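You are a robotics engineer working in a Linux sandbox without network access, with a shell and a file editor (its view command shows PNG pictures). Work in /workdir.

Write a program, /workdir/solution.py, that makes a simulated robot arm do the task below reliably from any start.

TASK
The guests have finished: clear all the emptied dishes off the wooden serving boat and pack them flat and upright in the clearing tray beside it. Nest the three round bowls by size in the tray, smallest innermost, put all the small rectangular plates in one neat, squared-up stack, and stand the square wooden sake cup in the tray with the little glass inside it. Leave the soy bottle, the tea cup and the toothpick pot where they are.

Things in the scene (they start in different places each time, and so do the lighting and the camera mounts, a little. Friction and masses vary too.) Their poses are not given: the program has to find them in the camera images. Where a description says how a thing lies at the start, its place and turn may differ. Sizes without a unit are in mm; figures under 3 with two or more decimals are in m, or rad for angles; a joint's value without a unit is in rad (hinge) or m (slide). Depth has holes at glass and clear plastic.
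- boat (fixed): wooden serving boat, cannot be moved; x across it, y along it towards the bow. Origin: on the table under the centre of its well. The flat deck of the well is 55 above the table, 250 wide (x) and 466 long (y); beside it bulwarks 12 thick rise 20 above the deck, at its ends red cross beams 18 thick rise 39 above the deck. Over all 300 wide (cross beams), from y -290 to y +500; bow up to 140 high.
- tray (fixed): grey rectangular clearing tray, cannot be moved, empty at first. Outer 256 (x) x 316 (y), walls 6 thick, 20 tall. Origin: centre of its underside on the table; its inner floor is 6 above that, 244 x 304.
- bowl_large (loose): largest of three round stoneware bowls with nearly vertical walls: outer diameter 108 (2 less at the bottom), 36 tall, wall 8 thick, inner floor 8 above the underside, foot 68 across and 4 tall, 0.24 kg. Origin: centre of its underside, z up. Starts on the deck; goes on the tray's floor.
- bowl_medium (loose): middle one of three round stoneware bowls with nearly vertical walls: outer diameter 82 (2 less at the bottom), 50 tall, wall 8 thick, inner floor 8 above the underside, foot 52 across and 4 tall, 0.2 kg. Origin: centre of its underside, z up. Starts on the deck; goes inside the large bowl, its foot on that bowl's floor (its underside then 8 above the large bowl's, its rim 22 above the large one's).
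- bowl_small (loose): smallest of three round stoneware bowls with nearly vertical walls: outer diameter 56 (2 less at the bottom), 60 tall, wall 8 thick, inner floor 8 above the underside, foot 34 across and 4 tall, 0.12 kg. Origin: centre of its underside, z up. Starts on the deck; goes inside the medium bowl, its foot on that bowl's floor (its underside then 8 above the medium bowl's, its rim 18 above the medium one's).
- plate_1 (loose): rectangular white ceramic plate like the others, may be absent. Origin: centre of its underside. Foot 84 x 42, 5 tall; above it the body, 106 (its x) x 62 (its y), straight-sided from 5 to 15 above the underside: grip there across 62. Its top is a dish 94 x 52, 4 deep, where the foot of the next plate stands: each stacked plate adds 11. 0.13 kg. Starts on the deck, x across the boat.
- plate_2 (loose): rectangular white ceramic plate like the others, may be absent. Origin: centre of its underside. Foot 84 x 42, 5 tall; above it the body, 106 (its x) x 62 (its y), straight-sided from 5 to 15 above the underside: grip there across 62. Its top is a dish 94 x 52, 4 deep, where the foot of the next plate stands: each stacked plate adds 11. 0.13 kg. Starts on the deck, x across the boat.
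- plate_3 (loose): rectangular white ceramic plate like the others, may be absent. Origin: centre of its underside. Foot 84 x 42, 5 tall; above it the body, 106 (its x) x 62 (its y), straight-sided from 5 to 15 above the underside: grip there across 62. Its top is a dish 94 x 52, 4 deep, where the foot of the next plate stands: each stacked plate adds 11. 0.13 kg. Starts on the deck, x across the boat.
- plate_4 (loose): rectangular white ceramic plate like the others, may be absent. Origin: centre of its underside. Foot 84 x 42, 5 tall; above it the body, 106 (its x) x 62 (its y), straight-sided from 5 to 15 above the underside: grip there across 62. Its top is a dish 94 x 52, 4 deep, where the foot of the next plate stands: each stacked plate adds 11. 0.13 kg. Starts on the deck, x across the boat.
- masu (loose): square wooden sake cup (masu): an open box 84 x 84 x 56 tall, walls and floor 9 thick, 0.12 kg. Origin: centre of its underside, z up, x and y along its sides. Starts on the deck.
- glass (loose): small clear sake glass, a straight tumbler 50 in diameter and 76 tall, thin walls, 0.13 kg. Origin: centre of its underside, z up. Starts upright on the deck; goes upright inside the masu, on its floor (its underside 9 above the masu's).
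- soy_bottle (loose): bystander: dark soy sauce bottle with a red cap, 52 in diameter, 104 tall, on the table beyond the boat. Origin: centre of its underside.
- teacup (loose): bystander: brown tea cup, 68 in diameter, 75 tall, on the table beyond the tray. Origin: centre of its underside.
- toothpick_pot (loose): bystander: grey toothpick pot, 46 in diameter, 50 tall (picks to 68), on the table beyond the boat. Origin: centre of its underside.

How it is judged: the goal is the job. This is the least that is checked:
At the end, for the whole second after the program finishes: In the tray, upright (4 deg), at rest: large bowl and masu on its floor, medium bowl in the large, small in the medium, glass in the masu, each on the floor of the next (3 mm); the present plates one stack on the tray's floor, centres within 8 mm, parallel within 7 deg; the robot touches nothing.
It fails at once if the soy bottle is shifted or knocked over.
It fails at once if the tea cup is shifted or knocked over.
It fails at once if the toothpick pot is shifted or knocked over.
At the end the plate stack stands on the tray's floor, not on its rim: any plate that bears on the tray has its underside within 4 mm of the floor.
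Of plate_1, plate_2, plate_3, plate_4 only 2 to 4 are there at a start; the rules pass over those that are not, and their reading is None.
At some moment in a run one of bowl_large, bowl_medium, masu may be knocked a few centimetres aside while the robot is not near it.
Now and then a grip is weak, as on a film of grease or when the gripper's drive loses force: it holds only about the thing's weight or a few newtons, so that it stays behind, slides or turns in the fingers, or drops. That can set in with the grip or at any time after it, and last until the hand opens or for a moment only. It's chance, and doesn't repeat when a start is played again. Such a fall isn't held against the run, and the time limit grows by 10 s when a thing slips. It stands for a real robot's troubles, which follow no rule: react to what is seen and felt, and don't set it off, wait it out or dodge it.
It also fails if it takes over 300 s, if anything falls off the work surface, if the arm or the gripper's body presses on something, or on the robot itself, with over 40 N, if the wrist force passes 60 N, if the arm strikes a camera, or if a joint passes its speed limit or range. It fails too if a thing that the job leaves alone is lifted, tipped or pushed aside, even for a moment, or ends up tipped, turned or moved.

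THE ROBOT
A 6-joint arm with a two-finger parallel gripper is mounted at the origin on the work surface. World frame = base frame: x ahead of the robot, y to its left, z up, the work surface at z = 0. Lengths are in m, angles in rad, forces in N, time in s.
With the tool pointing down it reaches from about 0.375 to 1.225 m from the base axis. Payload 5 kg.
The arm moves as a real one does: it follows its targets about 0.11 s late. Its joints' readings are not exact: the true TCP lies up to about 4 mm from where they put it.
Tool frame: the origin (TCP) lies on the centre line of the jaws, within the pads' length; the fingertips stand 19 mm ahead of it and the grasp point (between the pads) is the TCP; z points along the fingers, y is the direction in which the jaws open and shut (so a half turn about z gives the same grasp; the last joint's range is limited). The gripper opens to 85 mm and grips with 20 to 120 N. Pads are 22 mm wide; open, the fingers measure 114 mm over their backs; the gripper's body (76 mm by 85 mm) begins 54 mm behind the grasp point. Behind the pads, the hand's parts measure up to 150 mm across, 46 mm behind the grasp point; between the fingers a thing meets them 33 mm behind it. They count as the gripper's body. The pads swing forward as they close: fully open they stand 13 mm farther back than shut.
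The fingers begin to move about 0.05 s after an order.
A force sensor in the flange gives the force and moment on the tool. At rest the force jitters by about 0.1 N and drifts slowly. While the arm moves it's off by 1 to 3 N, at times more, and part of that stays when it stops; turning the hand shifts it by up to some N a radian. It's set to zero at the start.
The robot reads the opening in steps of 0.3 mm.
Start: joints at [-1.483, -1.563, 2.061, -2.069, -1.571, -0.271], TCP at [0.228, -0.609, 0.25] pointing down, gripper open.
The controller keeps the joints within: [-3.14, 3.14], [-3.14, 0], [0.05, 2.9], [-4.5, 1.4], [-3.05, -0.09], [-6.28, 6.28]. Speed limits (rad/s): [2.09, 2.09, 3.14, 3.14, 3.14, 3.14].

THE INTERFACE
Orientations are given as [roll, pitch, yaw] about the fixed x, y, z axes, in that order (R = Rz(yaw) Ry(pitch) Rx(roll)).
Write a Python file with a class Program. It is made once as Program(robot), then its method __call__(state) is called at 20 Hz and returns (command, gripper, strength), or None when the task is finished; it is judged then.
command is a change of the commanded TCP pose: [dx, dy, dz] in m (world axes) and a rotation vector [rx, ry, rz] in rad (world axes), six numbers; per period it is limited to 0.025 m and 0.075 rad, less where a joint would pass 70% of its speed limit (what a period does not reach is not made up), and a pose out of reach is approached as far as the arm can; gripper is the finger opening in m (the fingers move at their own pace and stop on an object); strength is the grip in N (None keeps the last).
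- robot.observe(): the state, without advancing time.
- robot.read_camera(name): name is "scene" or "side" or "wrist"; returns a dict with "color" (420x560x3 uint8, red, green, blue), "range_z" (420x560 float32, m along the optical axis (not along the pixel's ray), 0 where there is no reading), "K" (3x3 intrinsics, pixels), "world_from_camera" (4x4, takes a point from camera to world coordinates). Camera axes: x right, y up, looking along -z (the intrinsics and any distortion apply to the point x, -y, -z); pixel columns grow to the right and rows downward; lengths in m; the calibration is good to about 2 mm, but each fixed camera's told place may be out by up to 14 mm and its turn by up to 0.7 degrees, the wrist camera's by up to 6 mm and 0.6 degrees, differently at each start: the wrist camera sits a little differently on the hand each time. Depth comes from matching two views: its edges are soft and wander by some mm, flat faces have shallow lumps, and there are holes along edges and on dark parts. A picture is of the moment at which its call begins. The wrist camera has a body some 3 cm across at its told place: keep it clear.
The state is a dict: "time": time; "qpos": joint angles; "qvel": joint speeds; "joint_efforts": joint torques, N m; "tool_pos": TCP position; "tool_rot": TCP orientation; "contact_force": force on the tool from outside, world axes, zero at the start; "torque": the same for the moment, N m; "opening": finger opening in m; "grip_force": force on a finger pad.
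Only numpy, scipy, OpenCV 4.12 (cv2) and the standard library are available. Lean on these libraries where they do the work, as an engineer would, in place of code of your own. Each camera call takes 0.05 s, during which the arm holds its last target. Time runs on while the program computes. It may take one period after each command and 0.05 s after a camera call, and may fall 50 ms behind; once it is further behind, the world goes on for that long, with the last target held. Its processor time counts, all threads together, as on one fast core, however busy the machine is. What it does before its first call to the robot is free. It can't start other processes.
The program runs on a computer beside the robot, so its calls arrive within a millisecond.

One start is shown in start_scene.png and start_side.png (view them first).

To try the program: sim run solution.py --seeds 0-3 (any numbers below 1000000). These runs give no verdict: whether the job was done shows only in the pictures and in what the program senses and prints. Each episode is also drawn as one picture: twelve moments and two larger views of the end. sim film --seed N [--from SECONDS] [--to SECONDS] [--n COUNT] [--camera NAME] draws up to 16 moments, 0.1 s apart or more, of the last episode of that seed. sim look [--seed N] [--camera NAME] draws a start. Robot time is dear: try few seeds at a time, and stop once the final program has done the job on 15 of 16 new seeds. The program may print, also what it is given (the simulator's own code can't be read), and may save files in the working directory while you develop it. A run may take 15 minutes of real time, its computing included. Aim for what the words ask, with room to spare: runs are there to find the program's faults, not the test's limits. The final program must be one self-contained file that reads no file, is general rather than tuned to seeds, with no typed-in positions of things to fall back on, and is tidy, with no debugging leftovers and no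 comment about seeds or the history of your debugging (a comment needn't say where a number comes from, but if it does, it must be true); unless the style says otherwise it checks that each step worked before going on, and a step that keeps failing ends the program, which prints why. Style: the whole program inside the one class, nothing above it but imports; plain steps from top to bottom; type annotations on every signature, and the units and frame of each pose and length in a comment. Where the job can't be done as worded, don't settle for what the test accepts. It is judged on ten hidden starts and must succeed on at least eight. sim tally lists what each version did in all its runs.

View /workdir/start_scene.png

View /workdir/start_side.png

```bash
cd /workdir; ls -la; sim --help; sim run --help; nproc; python3 -V; python3 -c "import matplotlib; print(matplotlib.__version__)"
```

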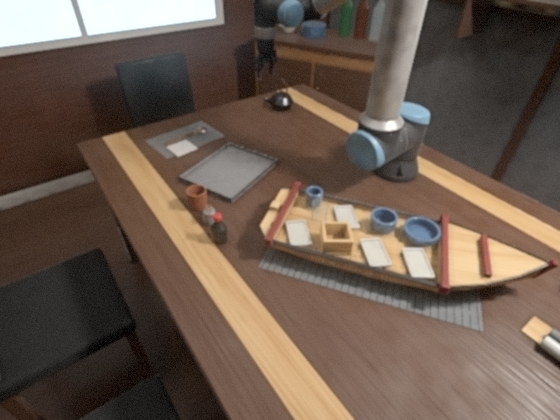

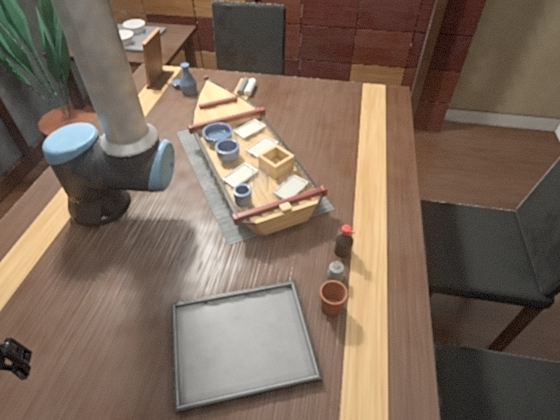

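```text
total 692
drwxr-xr-x  3 agent agent   4096 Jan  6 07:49 .
drwxr-xr-x 23 root  root    4096 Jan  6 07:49 ..
drwxr-xr-x  2 agent agent   4096 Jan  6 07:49 pics
-rw-r--r--  1 agent agent 342319 Jan  1  1970 start_scene.png
-rw-r--r--  1 agent agent 348398 Jan  1  1970 start_side.png
usage: sim [-h] {run,look,film,tally} ...

positional arguments:
  {run,look,film,tally}

options:
  -h, --help            show this help message and exit
usage: sim run [-h] [--seeds SEEDS] [--film] program

positional arguments:
  program

options:
  -h, --help     show this help message and exit
  --seeds SEEDS
  --film
4
Python 3.13.15
Traceback (most recent call last):
  File "<string>", line 1, in <module>
    import matplotlib; print(matplotlib.__version__)
    ^^^^^^^^^^^^^^^^^
ModuleNotFoundError: No module named 'matplotlib'
```

```bash
cd /workdir; ls pics; sim look --help; sim film --help; mkdir -p dev data; cat > dev/probe0.py <<'E'
import numpy as np, pickle, time
class Program:
    def __init__(s, robot):
        s.r=robot
    def __call__(s, st):
        d={n:s.r.read_camera(n) for n in ("scene","side","wrist")}
        d['st']=st
        print(st)
        for n in ("scene","side","wrist"): print(n,d[n]['K'],d[n]['world_from_camera'], list(d[n]))
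        pickle.dump(d,open('/workdir/data/start_%d.pkl'%int(time.time()*1000),'wb'))
        return None
E
sim run dev/probe0.py --seeds 0-1; ls data pics
```

```text
usage: sim look [-h] [--seed SEED] [--camera CAMERA]

options:
  -h, --help       show this help message and exit
  --seed SEED
  --camera CAMERA
usage: sim film [-h] [--seed SEED] [--from START] [--to STOP] [--n N]
                [--camera CAMERA]

options:
  -h, --help       show this help message and exit
  --seed SEED
  --from START
  --to STOP
  --n N
  --camera CAMERA
seed 0: ran (1.45 s)
  peaks (forces smoothed over 0.04 s; joint_speed as a share of its limit): {'wrist_N': 0.03, 'joint_speed': 0.0}
  printed:
    {'time': 0.0, 'qpos': array([-1.48300557, -1.56330286,  2.06121037, -2.06879783, -1.57080059,
           -0.2710144 ]), 'qvel': array([ 3.78192296e-04, -2.15331064e-04, -6.60910068e-04, -3.99201278e-04,
           -1.86678050e-04,  7.79291691e-05]), 'joint_efforts': array([-3.42996539e-03, -4.21714990e+01, -4.14510101e+01, -4.13264205e+00,
           -8.53022420e-03,  2.16279388e-03]), 'tool_pos': array([ 0.22824065, -0.60862248,  0.25034123]), 'tool_rot': array([ 3.14156338e+00, -8.94239257e-05, -1.21199117e+00]), 'contact_force': array([0., 0., 0.]), 'torque': array([-3.11766288e-05, -4.38665128e-04,  2.65353098e-04]), 'grip_force': 0.0, 'opening': 0.085408}
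    scene [[354.47485748   0.         281.23339273]
     [  0.         354.47485748 206.23230215]
     [  0.           0.           1.        ]] [[-0.806642   -0.39321895  0.44125678  1.10716581]
     [ 0.59087888 -0.55396161  0.58650549  0.71526002]
     [ 0.01381425  0.73382927  0.67919347  0.85927827]
     [ 0.          0.          0.          1.        ]] ['color', 'range_z', 'K', 'world_from_camera']
    side [[388.79247918   0.         278.09801197]
     [  0.         388.79247918 211.02315373]
     [  0.           0.           1.        ]] [[ 0.98419743 -0.12875594  0.12156203  0.7418574 ]
     [ 0.17707003  0.71067883 -0.68086842 -0.76439966]
     [ 0.0012743   0.69163394  0.7222471   0.88181703]
     [ 0.          0.          0.          1.        ]] ['color', 'range_z', 'K', 'world_from_camera']
    wrist [[360.17165707   0.         274.45436914]
     [  0.         360.17165707 211.49609039]
     [  0.           0.           1.        ]] [[-9.36456303e-01  3.31693493e-01  1.14144729e-01  2.62298583e-01]
     [-3.50784087e-01 -8.85807586e-01 -3.03801652e-01 -6.85622422e-01]
     [ 3.41235679e-04 -3.24537126e-01  9.45872897e-01  3.74039177e-01]
     [ 0.00000000e+00  0.00000000e+00  0.00000000e+00  1.00000000e+00]] ['color', 'range_z', 'K', 'world_from_camera']
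seed 1: ran (1.45 s)
  peaks (forces smoothed over 0.04 s; joint_speed as a share of its limit): {'wrist_N': 0.03, 'joint_speed': 0.0}
  printed:
    {'time': 0.0, 'qpos': array([-1.48299886, -1.56329672,  2.06120102, -2.06880451, -1.5707987 ,
           -0.27099666]), 'qvel': array([-0.00014051,  0.00015032, -0.00055028, -0.00011824,  0.00125672,
            0.00073242]), 'joint_efforts': array([-2.25524947e-03, -4.21786025e+01, -4.14483290e+01, -4.13183757e+00,
           -2.54413332e-03,  5.04052660e-03]), 'tool_pos': array([ 0.22824588, -0.6086282 ,  0.250344  ]), 'tool_rot': array([ 3.14156256e+00, -9.94529468e-05, -1.21200220e+00]), 'contact_force': array([0., 0., 0.]), 'torque': array([0.00508438, 0.00338939, 0.00191585]), 'grip_force': 0.0, 'opening': 0.085408}
    scene [[354.47485748   0.         281.23339273]
     [  0.         354.47485748 206.23230215]
     [  0.           0.           1.        ]] [[-0.79554984 -0.40545792  0.45022698  1.11342015]
     [ 0.60585006 -0.54067816  0.58362045  0.69618304]
     [ 0.00679437  0.7370692   0.67578313  0.81324201]
     [ 0.          0.          0.          1.        ]] ['color', 'range_z', 'K', 'world_from_camera']
    side [[388.79247918   0.         278.09801197]
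     [  0.         388.79247918 211.02315373]
     [  0.           0.           1.        ]] [[ 0.98867903 -0.09350547  0.11734778  0.74164728]
     [ 0.1483122   0.72755028 -0.66983139 -0.75090236]
     [-0.02274351  0.67965235  0.7331817   0.89719678]
     [ 0.          0.          0.          1.        ]] ['color', 'range_z', 'K', 'world_from_camera']
    wrist [[360.17165707   0.         274.45436914]
     [  0.         360.17165707 211.49609039]
     [  0.           0.           1.        ]] [[-9.36456303e-01  3.31693493e-01  1.14144729e-01  2.62298039e-01]
     [-3.50784087e-01 -8.85807586e-01 -3.03801652e-01 -6.85622452e-01]
     [ 3.41235679e-04 -3.24537126e-01  9.45872897e-01  3.74037826e-01]
     [ 0.00000000e+00  0.00000000e+00  0.00000000e+00  1.00000000e+00]] ['color', 'range_z', 'K', 'world_from_camera']
2 run
data:
start_1799221963608.pkl
start_1799221963697.pkl

pics:
```

```bash
cd /workdir; cat > dev/v.py <<'E'
import numpy as np, cv2, pickle, glob
from scipy.spatial.transform import Rotation as Rot
def cloud(c):
    z=c['range_z'];K=c['K'];T=c['world_from_camera']
    v,u=np.mgrid[:z.shape[0],:z.shape[1]]
    p=np.stack([(u-K[0,2])/K[0,0]*z,-(v-K[1,2])/K[1,1]*z,-z],-1)
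    return p@T[:3,:3].T+T[:3,3], z>0
def hcol(h,ok,lo=-.01,hi=.14):
    im=cv2.applyColorMap(np.clip((h-lo)/(hi-lo)*255,0,255).astype(np.uint8),cv2.COLORMAP_TURBO); im[~ok]=0; return im
def top(c,res=.002):
    P,ok=cloud(c);ok&=P[...,2]<.2;p=P[ok];col=c['color'][ok][:,::-1]
    o=np.argsort(p[:,2]);p=p[o];col=col[o]
    i=((p[:,0]-.2)/res).astype(int);j=((.8-p[:,1])/res).astype(int)
    W,H=int(.9/res),int(1.4/res);m=(i>=0)&(i<W)&(j>=0)&(j<H)
    im=np.zeros((H,W,3),np.uint8);im[j[m],i[m]]=col[m]
    h=np.full((H,W),-1.);h[j[m],i[m]]=p[m,2]
    return im,hcol(h,h>-1)
E
python3 - <<'E'
import sys; sys.path.insert(0,'dev')
from v import *
fs=sorted(glob.glob('data/start*'))
d=pickle.load(open(fs[0],'rb'))
rows=[]
for n in('scene','side','wrist'):
    P,ok=cloud(d[n]); rows.append(np.vstack([d[n]['color'][...,::-1],hcol(P[...,2],ok)]))
cv2.imwrite('pics/a.png',np.hstack(rows))
cv2.imwrite('pics/b.png',np.hstack([*top(d['scene']),*top(d['side'])]))
R=Rot.from_euler('xyz',d['st']['tool_rot']).as_matrix();T=np.eye(4);T[:3,:3]=R;T[:3,3]=d['st']['tool_pos']
print(np.round(np.linalg.inv(T)@d['wrist']['world_from_camera'],4))
E
for s in 1 2 3 4; do sim look --seed $s --camera side; done
```

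View /workdir/pics/a.png

View /workdir/pics/b.png

```text
[[-4.000e-04  9.458e-01  3.246e-01  8.410e-02]
 [ 1.000e+00  5.000e-04 -2.000e-04 -4.800e-03]
 [-3.000e-04  3.246e-01 -9.458e-01 -1.237e-01]
 [ 0.000e+00  0.000e+00  0.000e+00  1.000e+00]]
picture: /workdir/pics/look_1.png
picture: /workdir/pics/look_2.png
picture: /workdir/pics/look_3.png
picture: /workdir/pics/look_4.png
```

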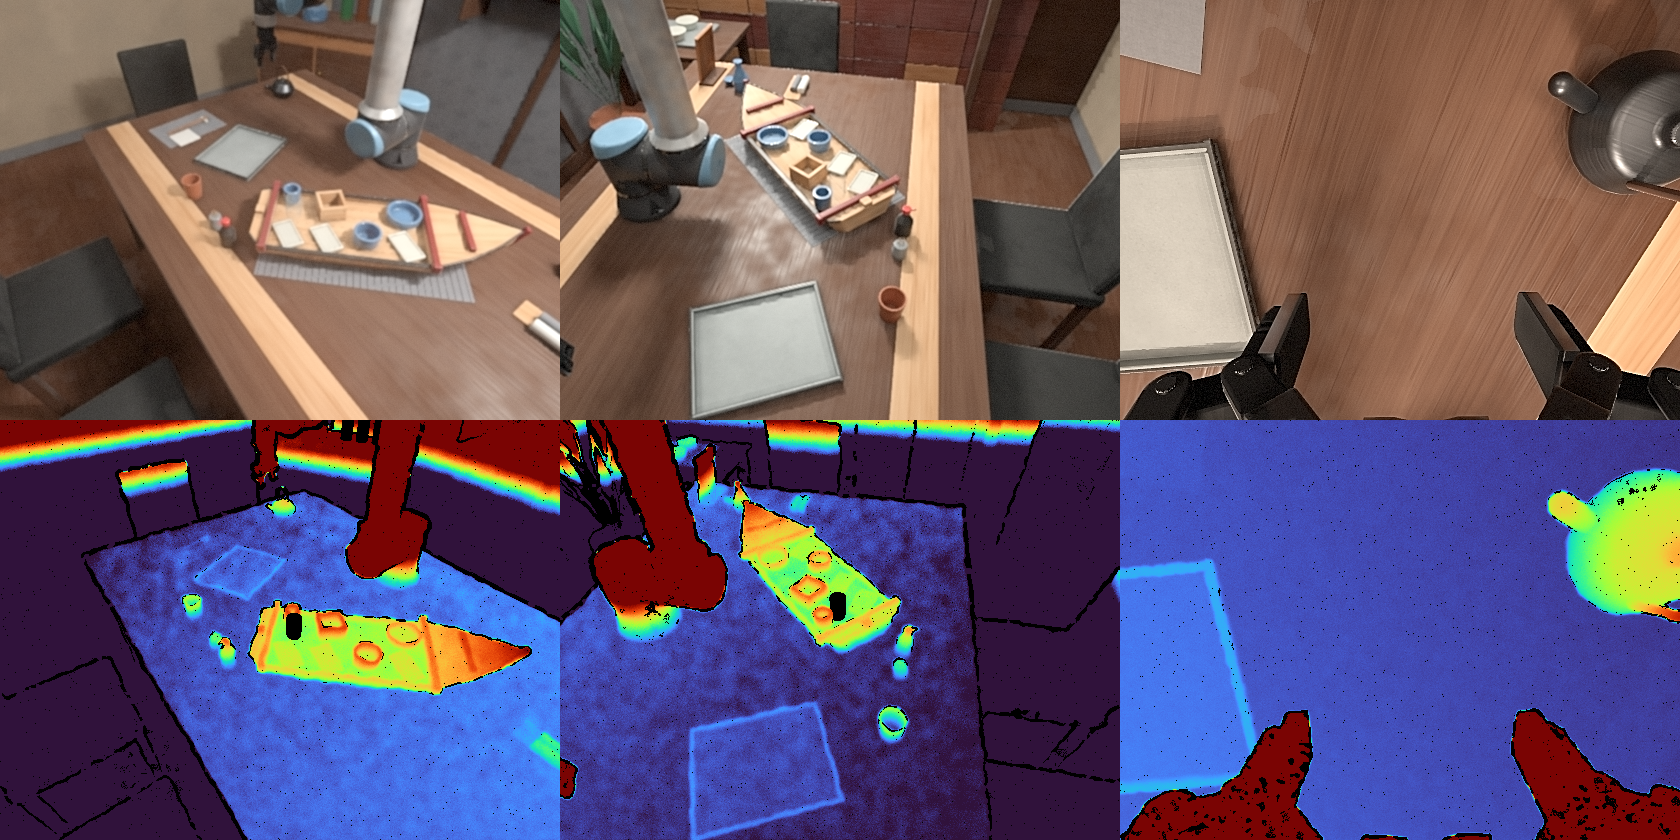

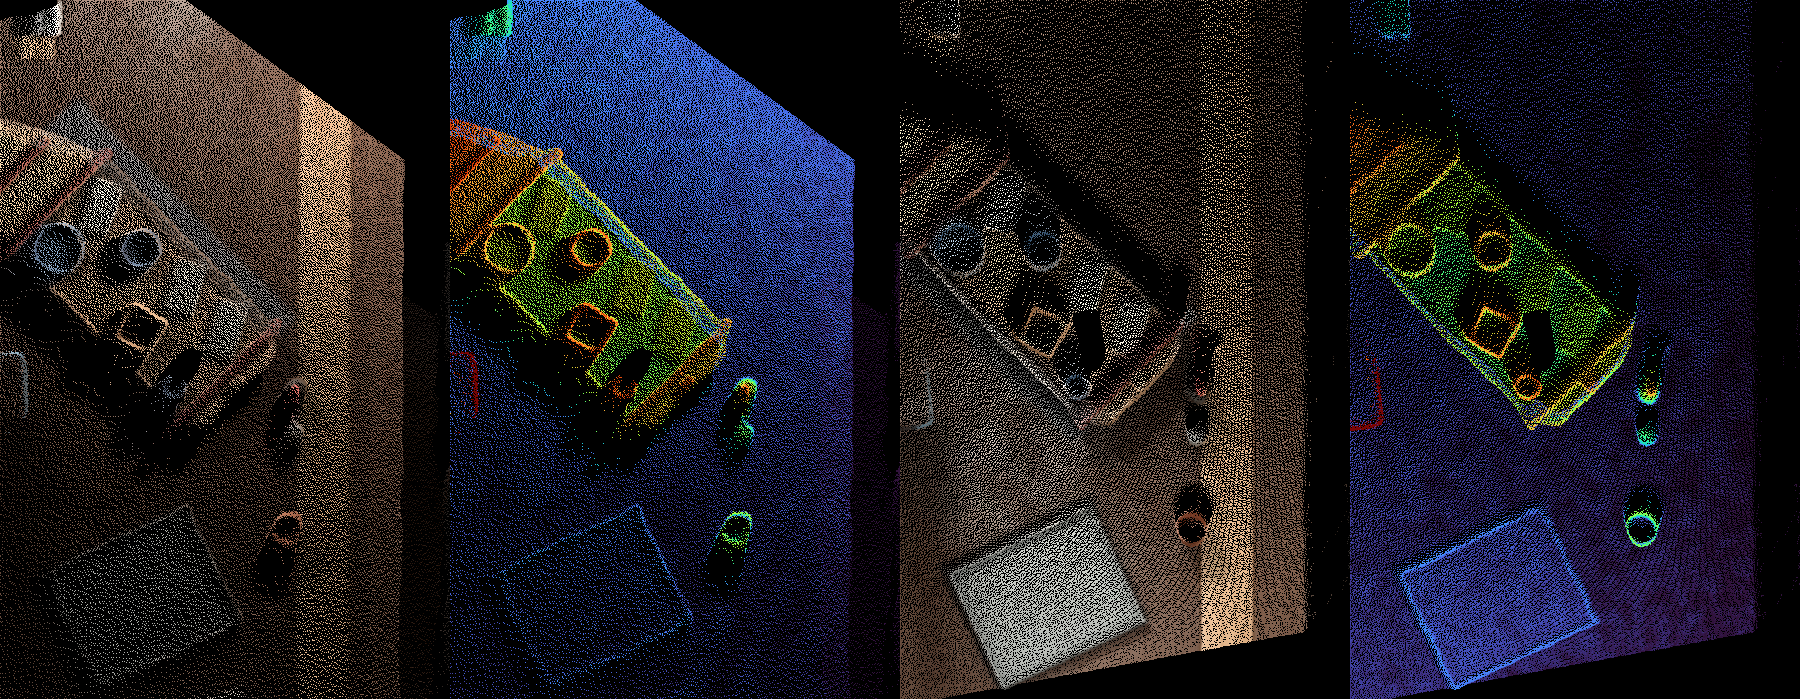

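```bash
cd /workdir; for s in 5 6; do sim look --seed $s --camera side; done; python3 - <<'E'
import cv2,numpy as np
a=[cv2.imread(f'pics/look_{i}.png') for i in range(1,7)];print(a[0].shape)
cv2.imwrite('pics/a.png',np.vstack([np.hstack(a[:3]),np.hstack(a[3:])]))
E
```

View /workdir/pics/a.png

```text
picture: /workdir/pics/look_5.png
picture: /workdir/pics/look_6.png
(420, 560, 3)
```

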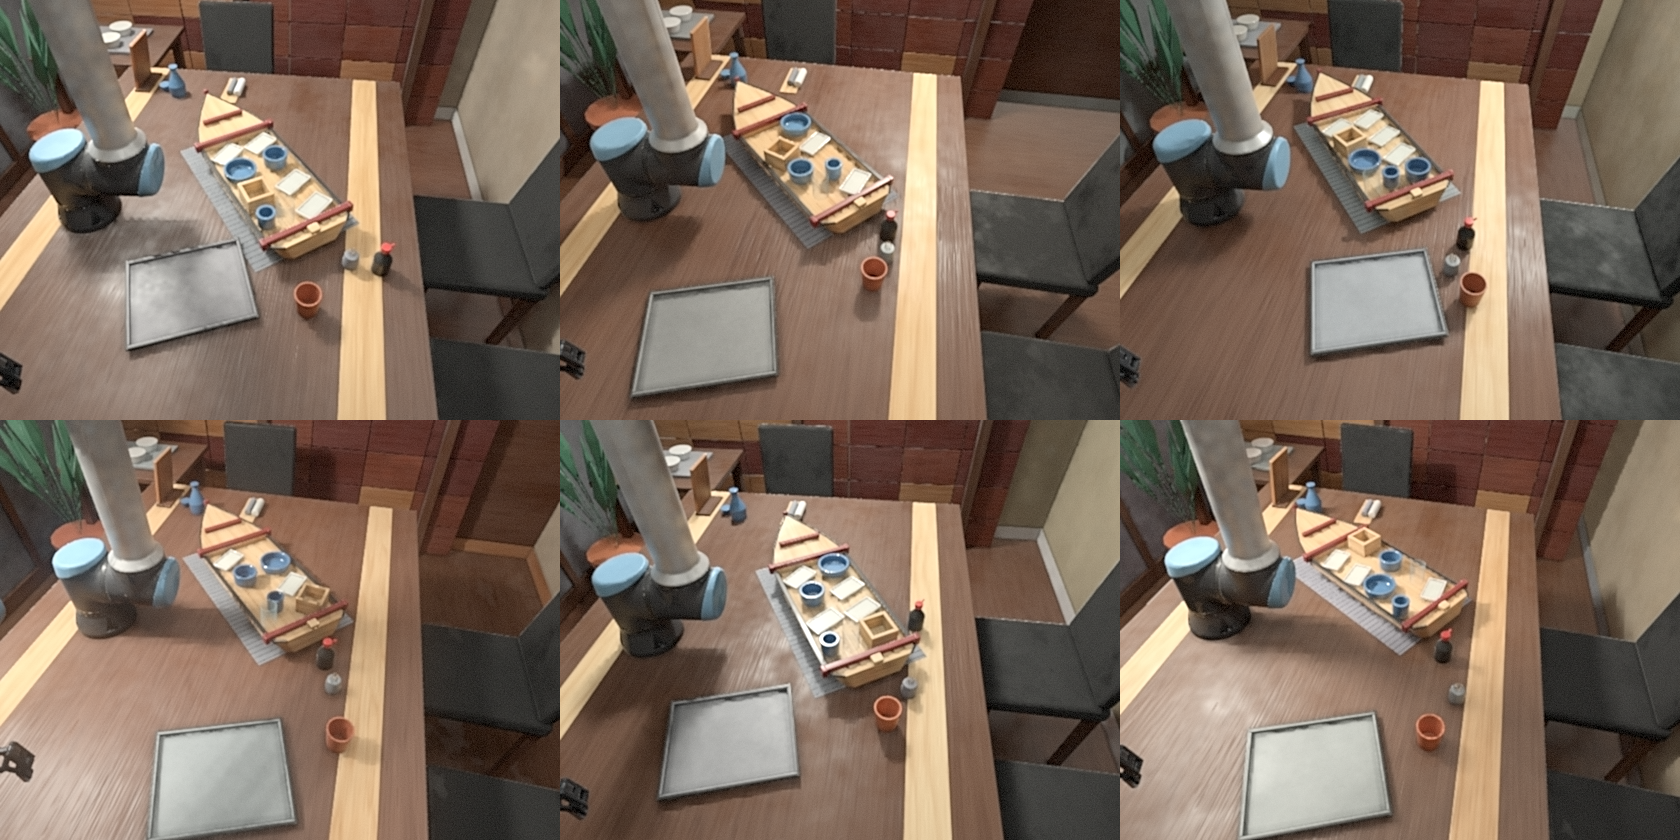

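```bash
cd /workdir; cat > dev/probe1.py <<'E'
import numpy as np, pickle, time
from scipy.spatial.transform import Rotation as Rot
class Program:
    def __init__(s, robot):
        s.r=robot; s.g=s.run(); s.op=.085; s.D=[]
    def __call__(s, st):
        s.st=st
        c=next(s.g,None)
        if c is None:
            pickle.dump(s.D,open('/workdir/data/p1_%d.pkl'%int(time.time()*1000),'wb')); return None
        return c,s.op,40
    def move(s,p,yaw,v=.3):
        p0=s.st['tool_pos'];d=np.array(p)-p0
        rv=(Rot.from_euler('xyz',[np.pi,0,yaw])*Rot.from_euler('xyz',s.st['tool_rot']).inv()).as_rotvec()
        n=int(max(np.linalg.norm(d)/v,np.linalg.norm(rv)/1.3)*1.57/.05)+4
        u=np.diff((1-np.cos(np.linspace(0,np.pi,n+1)))/2)
        for k in u: yield np.r_[d*k,rv*k]
        e=[]
        for k in range(8):
            yield np.zeros(6); e.append(np.linalg.norm(s.st['tool_pos']-p)*1000)
        print('settle',np.round(e,2),s.st['contact_force'].round(2))
    def snap(s,names=('wrist',)):
        st=s.r.observe();d={n:s.r.read_camera(n) for n in names};d['st']=st;s.D.append(d)
    def run(s):
        s.snap(('scene','side','wrist'))
        yield from s.move([.5,-.35,.28],0); s.snap()
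        yield from s.move([.55,.2,.33],.7); s.snap()
        yield from s.move([.55,.2,.2],.7); s.snap()
        yield from s.move([.55,.2,.2],.7-1.57); s.snap()
        yield from s.move([.55,.2,.2],.7-3.14); s.snap()
        yield from s.move([.55,.2,.33],.7-3.14); s.snap()
        yield from s.move([.3,-.55,.15],-1.2)
        for op in (0,.062,.085):
            s.op=op
            yield from s.move([.3,-.55,.032],-1.2); s.snap()
            f0=s.st['contact_force'][2];L=[]
            for k in range(90):
                yield np.array([0,0,-.0005,0,0,0])
                L.append((round(s.st['tool_pos'][2]*1000,2),round(s.st['contact_force'][2]-f0,1)))
                if L[-1][1]>5:break
            for k in range(5):
                yield np.array([0,0,.001*(k==0),0,0,0]);L.append((round(s.st['tool_pos'][2]*1000,2),round(s.st['contact_force'][2]-f0,1)))
            print(op,s.st['opening'],np.array(L[-12:]).tolist())
            yield from s.move([.3,-.55,.04],-1.2)
E
sim run dev/probe1.py --seeds 1-2; python3 - <<'E'
import sys; sys.path.insert(0,'dev')
from v import *
D=pickle.load(open(sorted(glob.glob('data/p1*'))[0],'rb'))
rows=[]
for d in D[1:7]:
    c=d['wrist'];P,ok=cloud(c); rows.append(np.vstack([c['color'][...,::-1],hcol(P[...,2],ok)]))
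cv2.imwrite('pics/a.png',np.vstack([np.hstack(rows[:3]),np.hstack(rows[3:])]))
E
```

View /workdir/pics/a.png

```text
seed 1: ran (31.7 s)
  peaks (forces smoothed over 0.04 s; joint_speed as a share of its limit): {'wrist_N': 45.93, 'joint_speed': 0.38}
  printed:
    settle [1.38 0.56 0.2  0.07 0.02 0.01 0.   0.01] [ 2.04  8.   -0.09]
    settle [0.98 0.41 0.15 0.05 0.01 0.02 0.02 0.01] [-0.62 11.63  0.08]
    settle [2.72 0.99 0.34 0.11 0.05 0.03 0.02 0.01] [-0.43 11.65  0.47]
    settle [0.01 0.01 0.01 0.01 0.01 0.01 0.   0.  ] [1.36 2.28 0.88]
    settle [0.   0.01 0.   0.01 0.01 0.01 0.   0.  ] [-8.23 -0.07  0.58]
    settle [2.62 0.95 0.31 0.1  0.06 0.02 0.01 0.  ] [-8.09  0.06 -0.81]
    settle [0.7  0.28 0.1  0.04 0.02 0.01 0.01 0.01] [0.33 0.81 0.22]
    settle [2.81 1.05 0.37 0.14 0.07 0.04 0.02 0.01] [-0.21  0.34  0.1 ]
    0 0.0 [[21.05, -0.3], [20.55, 0.1], [20.05, 0.0], [19.55, 0.4], [19.04, 0.3], [18.55, 3.3], [18.3, 35.2], [18.22, 47.9], [18.35, 30.8], [18.4, 21.7], [18.42, 20.3], [18.43, 20.3]]
    settle [3.44 1.58 0.8  0.52 0.42 0.41 0.42 0.42] [-0.1   0.4  -0.32]
    settle [1.89 0.75 0.27 0.09 0.05 0.03 0.02 0.01] [0.21 0.18 0.49]
    0.062 0.062016 [[16.03, -0.6], [15.53, -0.3], [15.03, 0.3], [14.54, -0.5], [14.03, -0.2], [13.54, -0.0], [13.04, 6.6], [12.84, 24.0], [12.96, 14.4], [13.05, 6.2], [13.08, 4.2], [13.08, 3.8]]
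    settle [3.86 1.56 0.59 0.24 0.12 0.08 0.08 0.09] [ 0.37  0.44 -0.32]
    settle [1.98 0.78 0.28 0.1  0.05 0.03 0.03 0.03] [0.34 0.16 0.42]
    0.085 0.085136 [[8.53, -0.5], [8.04, -0.3], [7.54, 0.1], [7.04, -0.1], [6.53, -0.2], [6.03, -0.2], [5.55, 10.9], [5.37, 26.0], [5.49, 16.5], [5.6, 9.0], [5.64, 6.8], [5.63, 5.9]]
    settle [3.88 1.57 0.62 0.27 0.15 0.12 0.13 0.14] [ 0.39  0.73 -0.71]
seed 2: stopped at 19.53 s: the force at the wrist passed 60 N (19.53 s)
  peaks (forces smoothed over 0.04 s; joint_speed as a share of its limit): {'wrist_N': 78.04, 'joint_speed': 0.38}
  printed:
    settle [1.38 0.57 0.22 0.08 0.02 0.01 0.01 0.01] [-0.86  2.2   0.16]
    settle [0.99 0.4  0.16 0.05 0.01 0.01 0.01 0.01] [-1.96  3.11 -0.25]
    settle [2.73 1.   0.34 0.12 0.05 0.02 0.   0.  ] [-2.13  3.73  0.51]
    settle [0.   0.01 0.01 0.   0.01 0.   0.01 0.01] [0.31 0.48 0.72]
    settle [0.   0.   0.01 0.   0.01 0.01 0.01 0.01] [-2.61 -1.89  0.16]
    settle [2.61 0.94 0.3  0.11 0.06 0.02 0.02 0.02] [-2.63 -1.69 -0.42]
    settle [0.69 0.27 0.1  0.03 0.02 0.02 0.01 0.01] [-0.04  0.24  0.19]
seed 1 drawn, picture: /workdir/pics/film_4_1.png
seed 2 drawn, picture: /workdir/pics/film_4_2.png
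2 run
```

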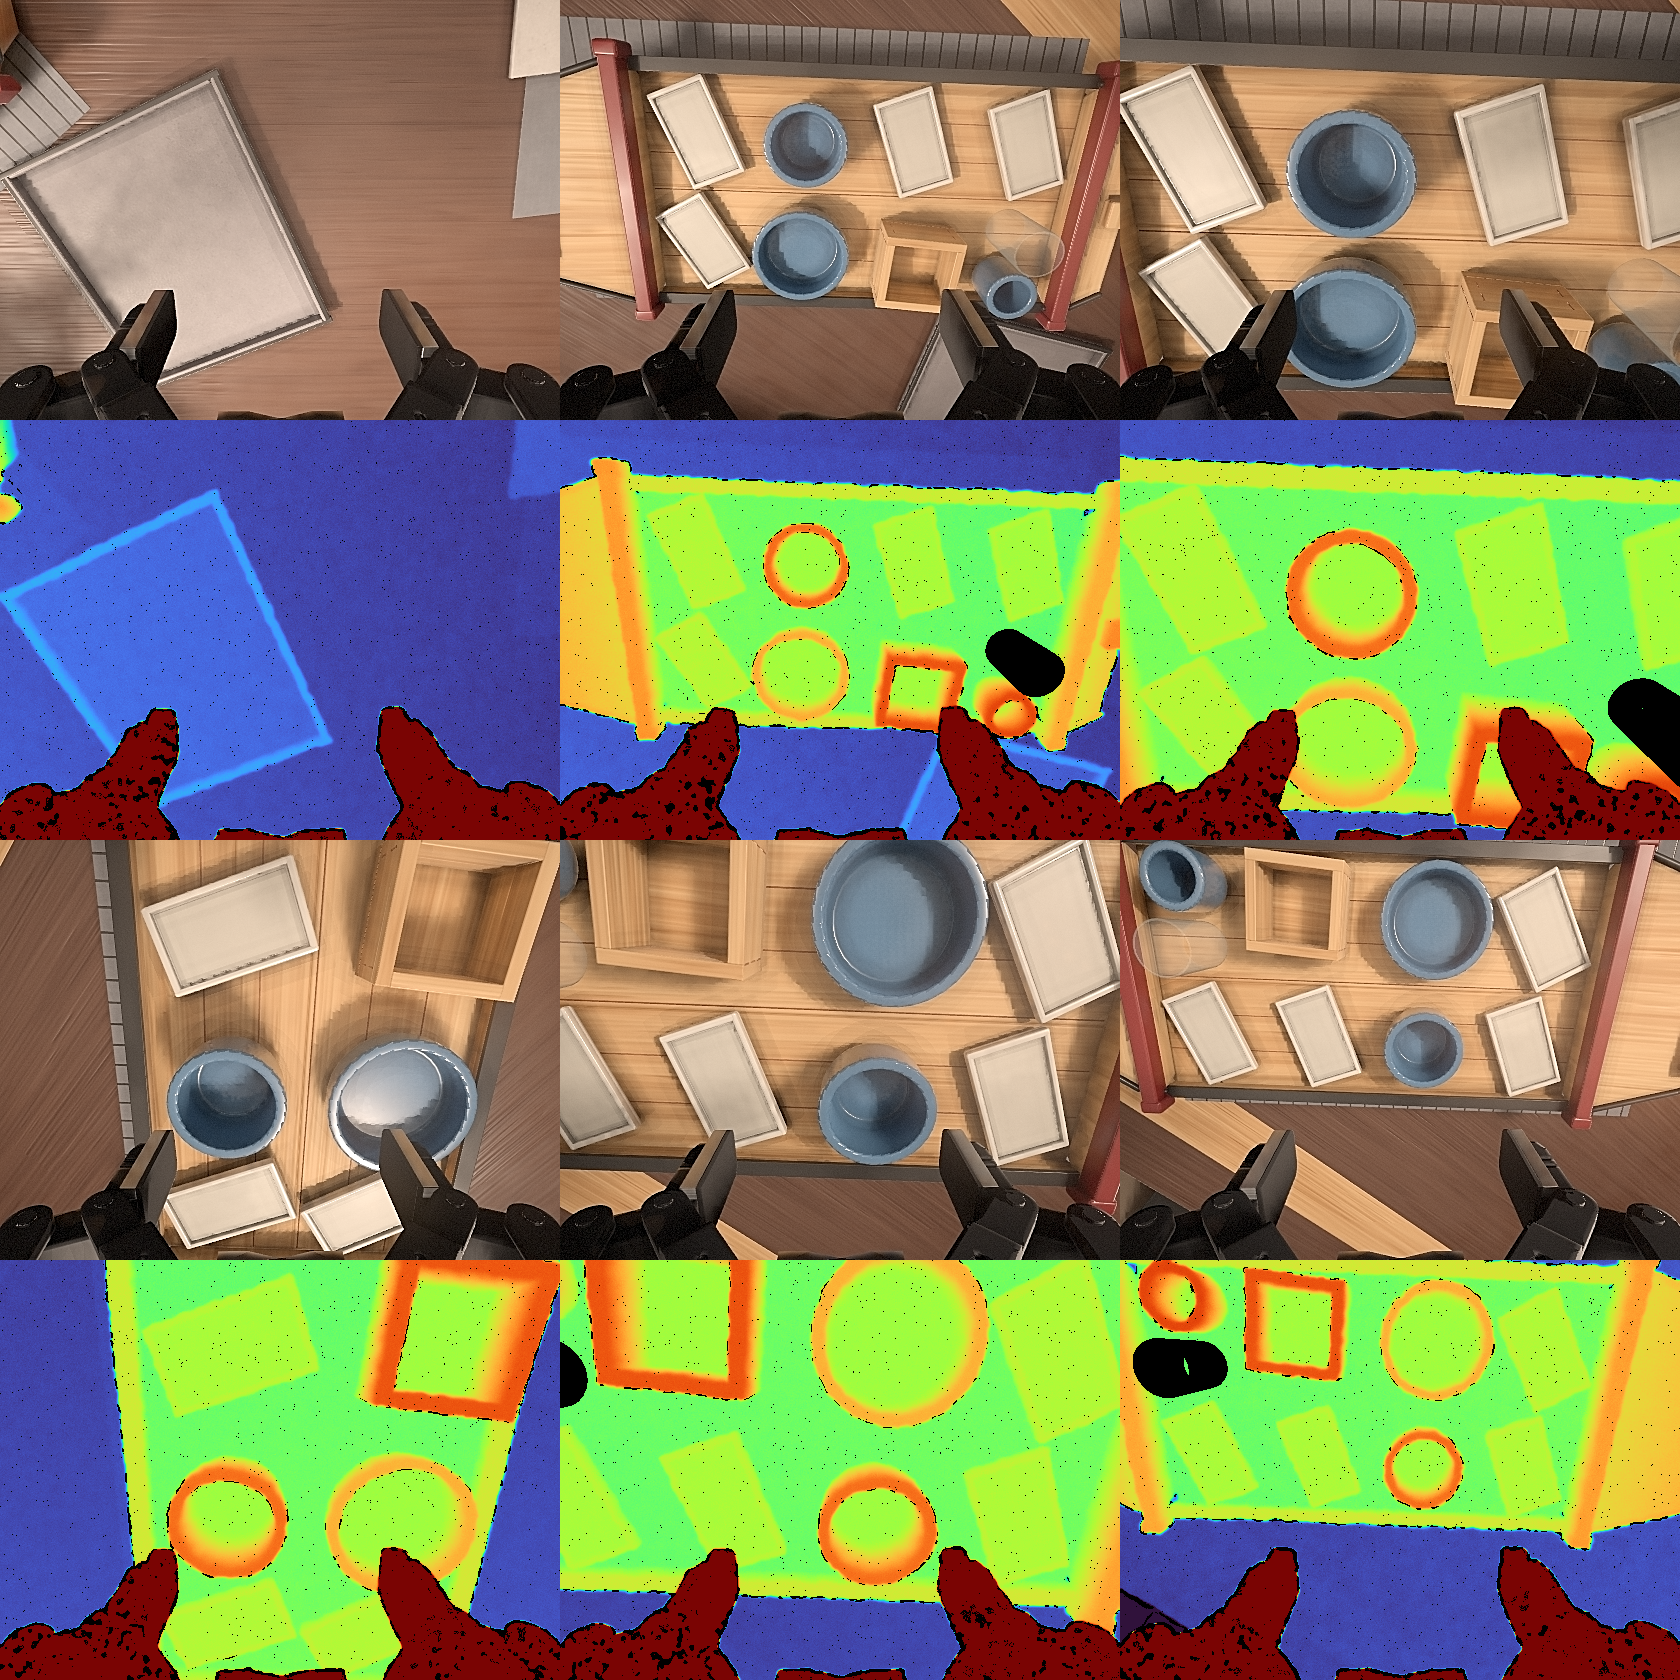

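```bash
cd /workdir; python3 - <<'E'
import sys; sys.path.insert(0,'dev')
from v import *
D=pickle.load(open(sorted(glob.glob('data/p1*'))[0],'rb'))
for i,d in enumerate(D):
    c=d['wrist'];P,ok=cloud(c);h0=.055 if 2<=i<=6 else 0
    m=ok&(abs(P[...,2]-h0)<.007)
    for k in range(4):
        p=P[m];A=np.c_[p[:,:2]-d['st']['tool_pos'][:2],np.ones(len(p))];w=np.linalg.lstsq(A,p[:,2],rcond=None)[0]
        r=P[...,2]-((P[...,:2]-d['st']['tool_pos'][:2])@w[:2]+w[2]);m=ok&(abs(r)<.0025)
    print(i,d['st']['tool_pos'].round(3),np.degrees(w[:2]).round(2),round(w[2]*1000,2),(r[m].std()*1000).round(2))
c=D[4]['wrist'];P,ok=cloud(c)
ims=[]
for c in(D[3]['wrist'],D[5]['wrist']):
  P,ok=cloud(c);p=P[ok&(P[...,2]<.15)];p=p[np.argsort(p[:,2])]
  im=np.full((800,800),-1.);i=((p[:,0]-.35)/.0005).astype(int);j=((.4-p[:,1])/.0005).astype(int);m=(i>=0)&(i<800)&(j>=0)&(j<800);im[j[m],i[m]]=p[m,2]
  im=cv2.dilate(im,np.ones((2,2)))
  ims.append(hcol(im,im>-1,.05,.12))
c=D[9]['wrist'];P,ok=cloud(c)
b=np.hstack([cv2.resize(D[5]['wrist']['color'][...,::-1],(800,600)),cv2.resize(hcol(cloud(D[5]['wrist'])[0][...,2],D[5]['wrist']['range_z']>0,.05,.08),(800,600))])
cv2.imwrite('pics/a.png',np.vstack([np.hstack(ims),b]))
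E
```

View /workdir/pics/a.png

```text
0 [ 0.228 -0.609  0.25 ] [0.25 0.52] 1.31 0.82
1 [ 0.5  -0.35  0.28] [-0.16  0.56] 1.39 0.88
2 [0.55 0.2  0.33] [-0.56  0.22] 56.51 0.88
3 [0.55 0.2  0.2 ] [-0.57  0.21] 56.22 0.75
4 [0.55 0.2  0.2 ] [-0.35  0.37] 56.27 0.77
5 [0.55 0.2  0.2 ] [-0.21  0.16] 56.31 0.76
6 [0.55 0.2  0.33] [-0.21  0.14] 56.57 0.9
7 [ 0.3   -0.55   0.032] [0.19 0.56] 0.78 0.62
8 [ 0.3   -0.55   0.032] [0.19 0.56] 0.78 0.63
9 [ 0.3   -0.55   0.032] [0.2  0.56] 0.78 0.62
```

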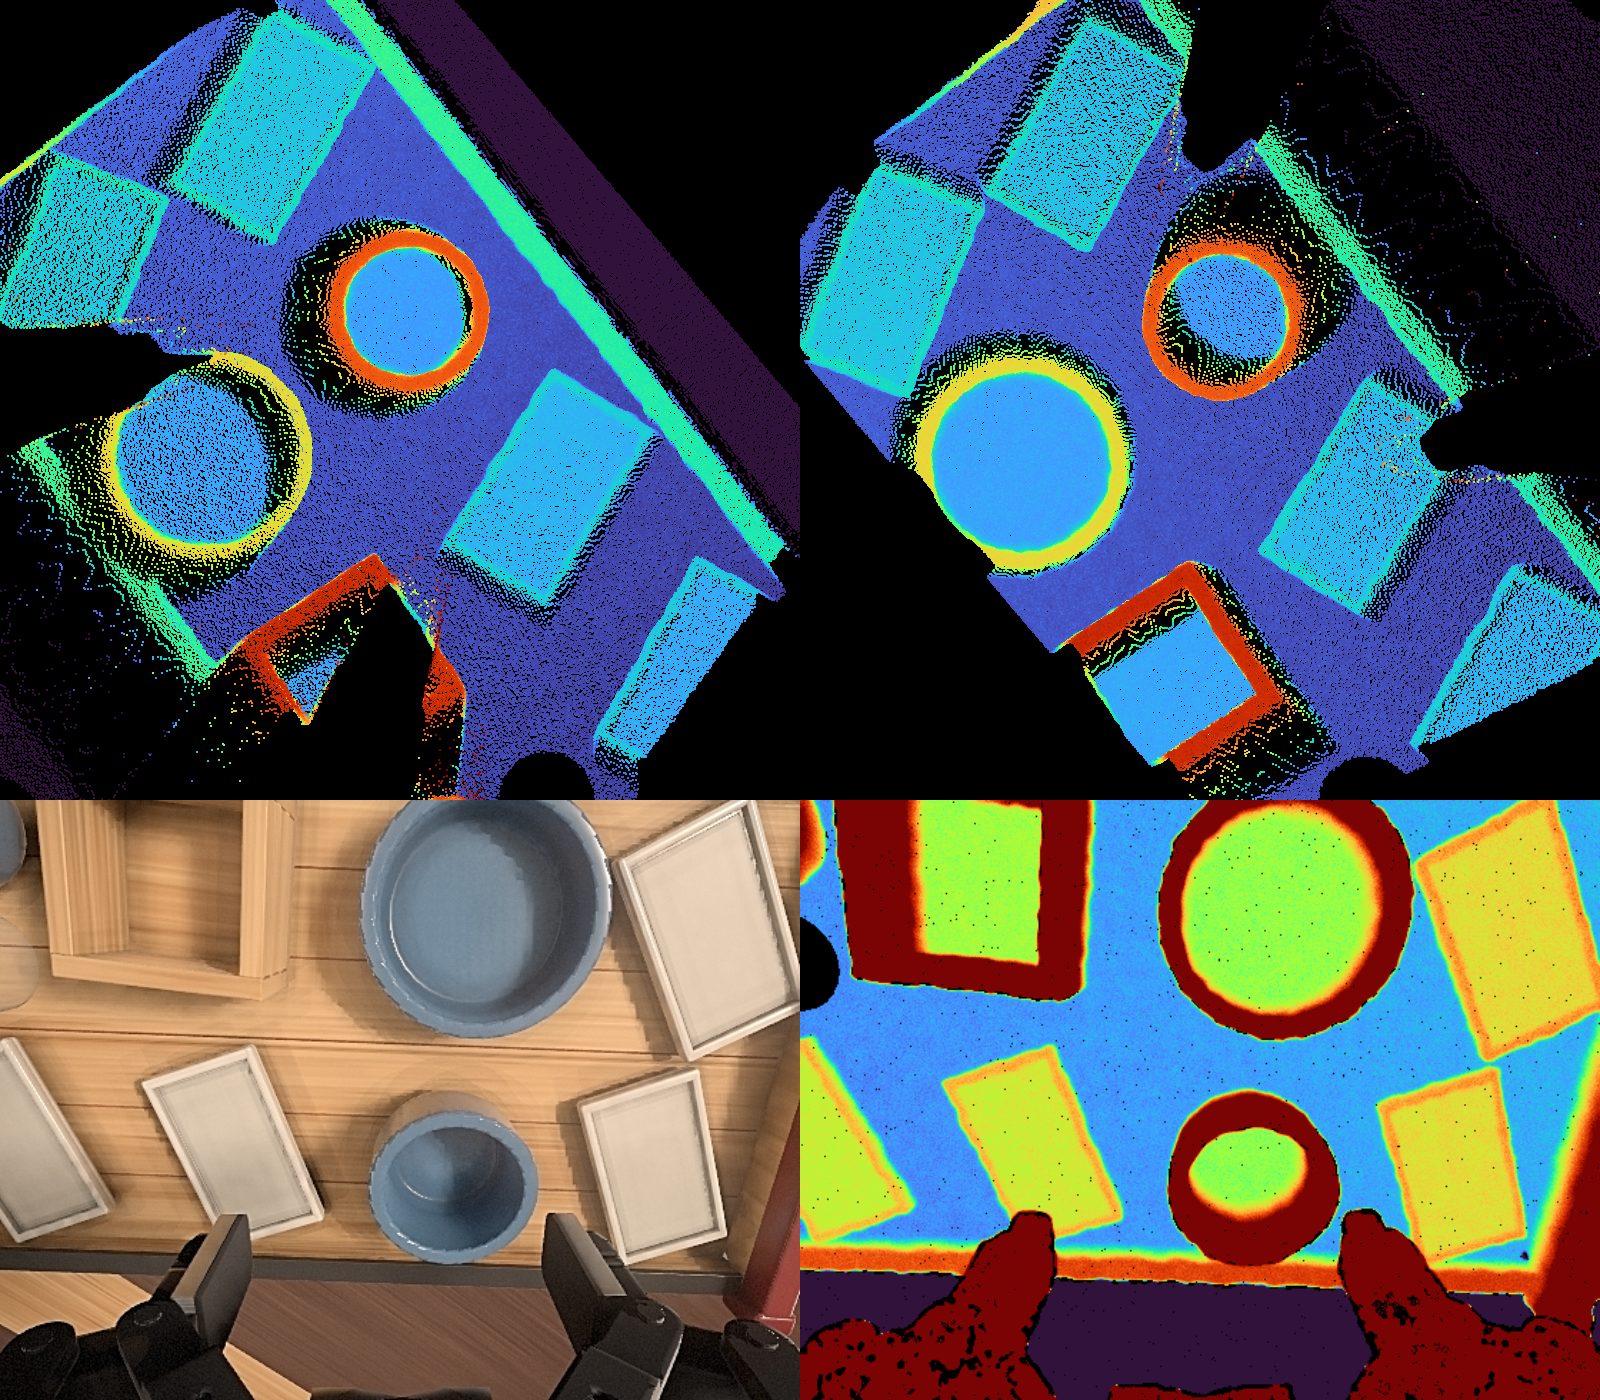

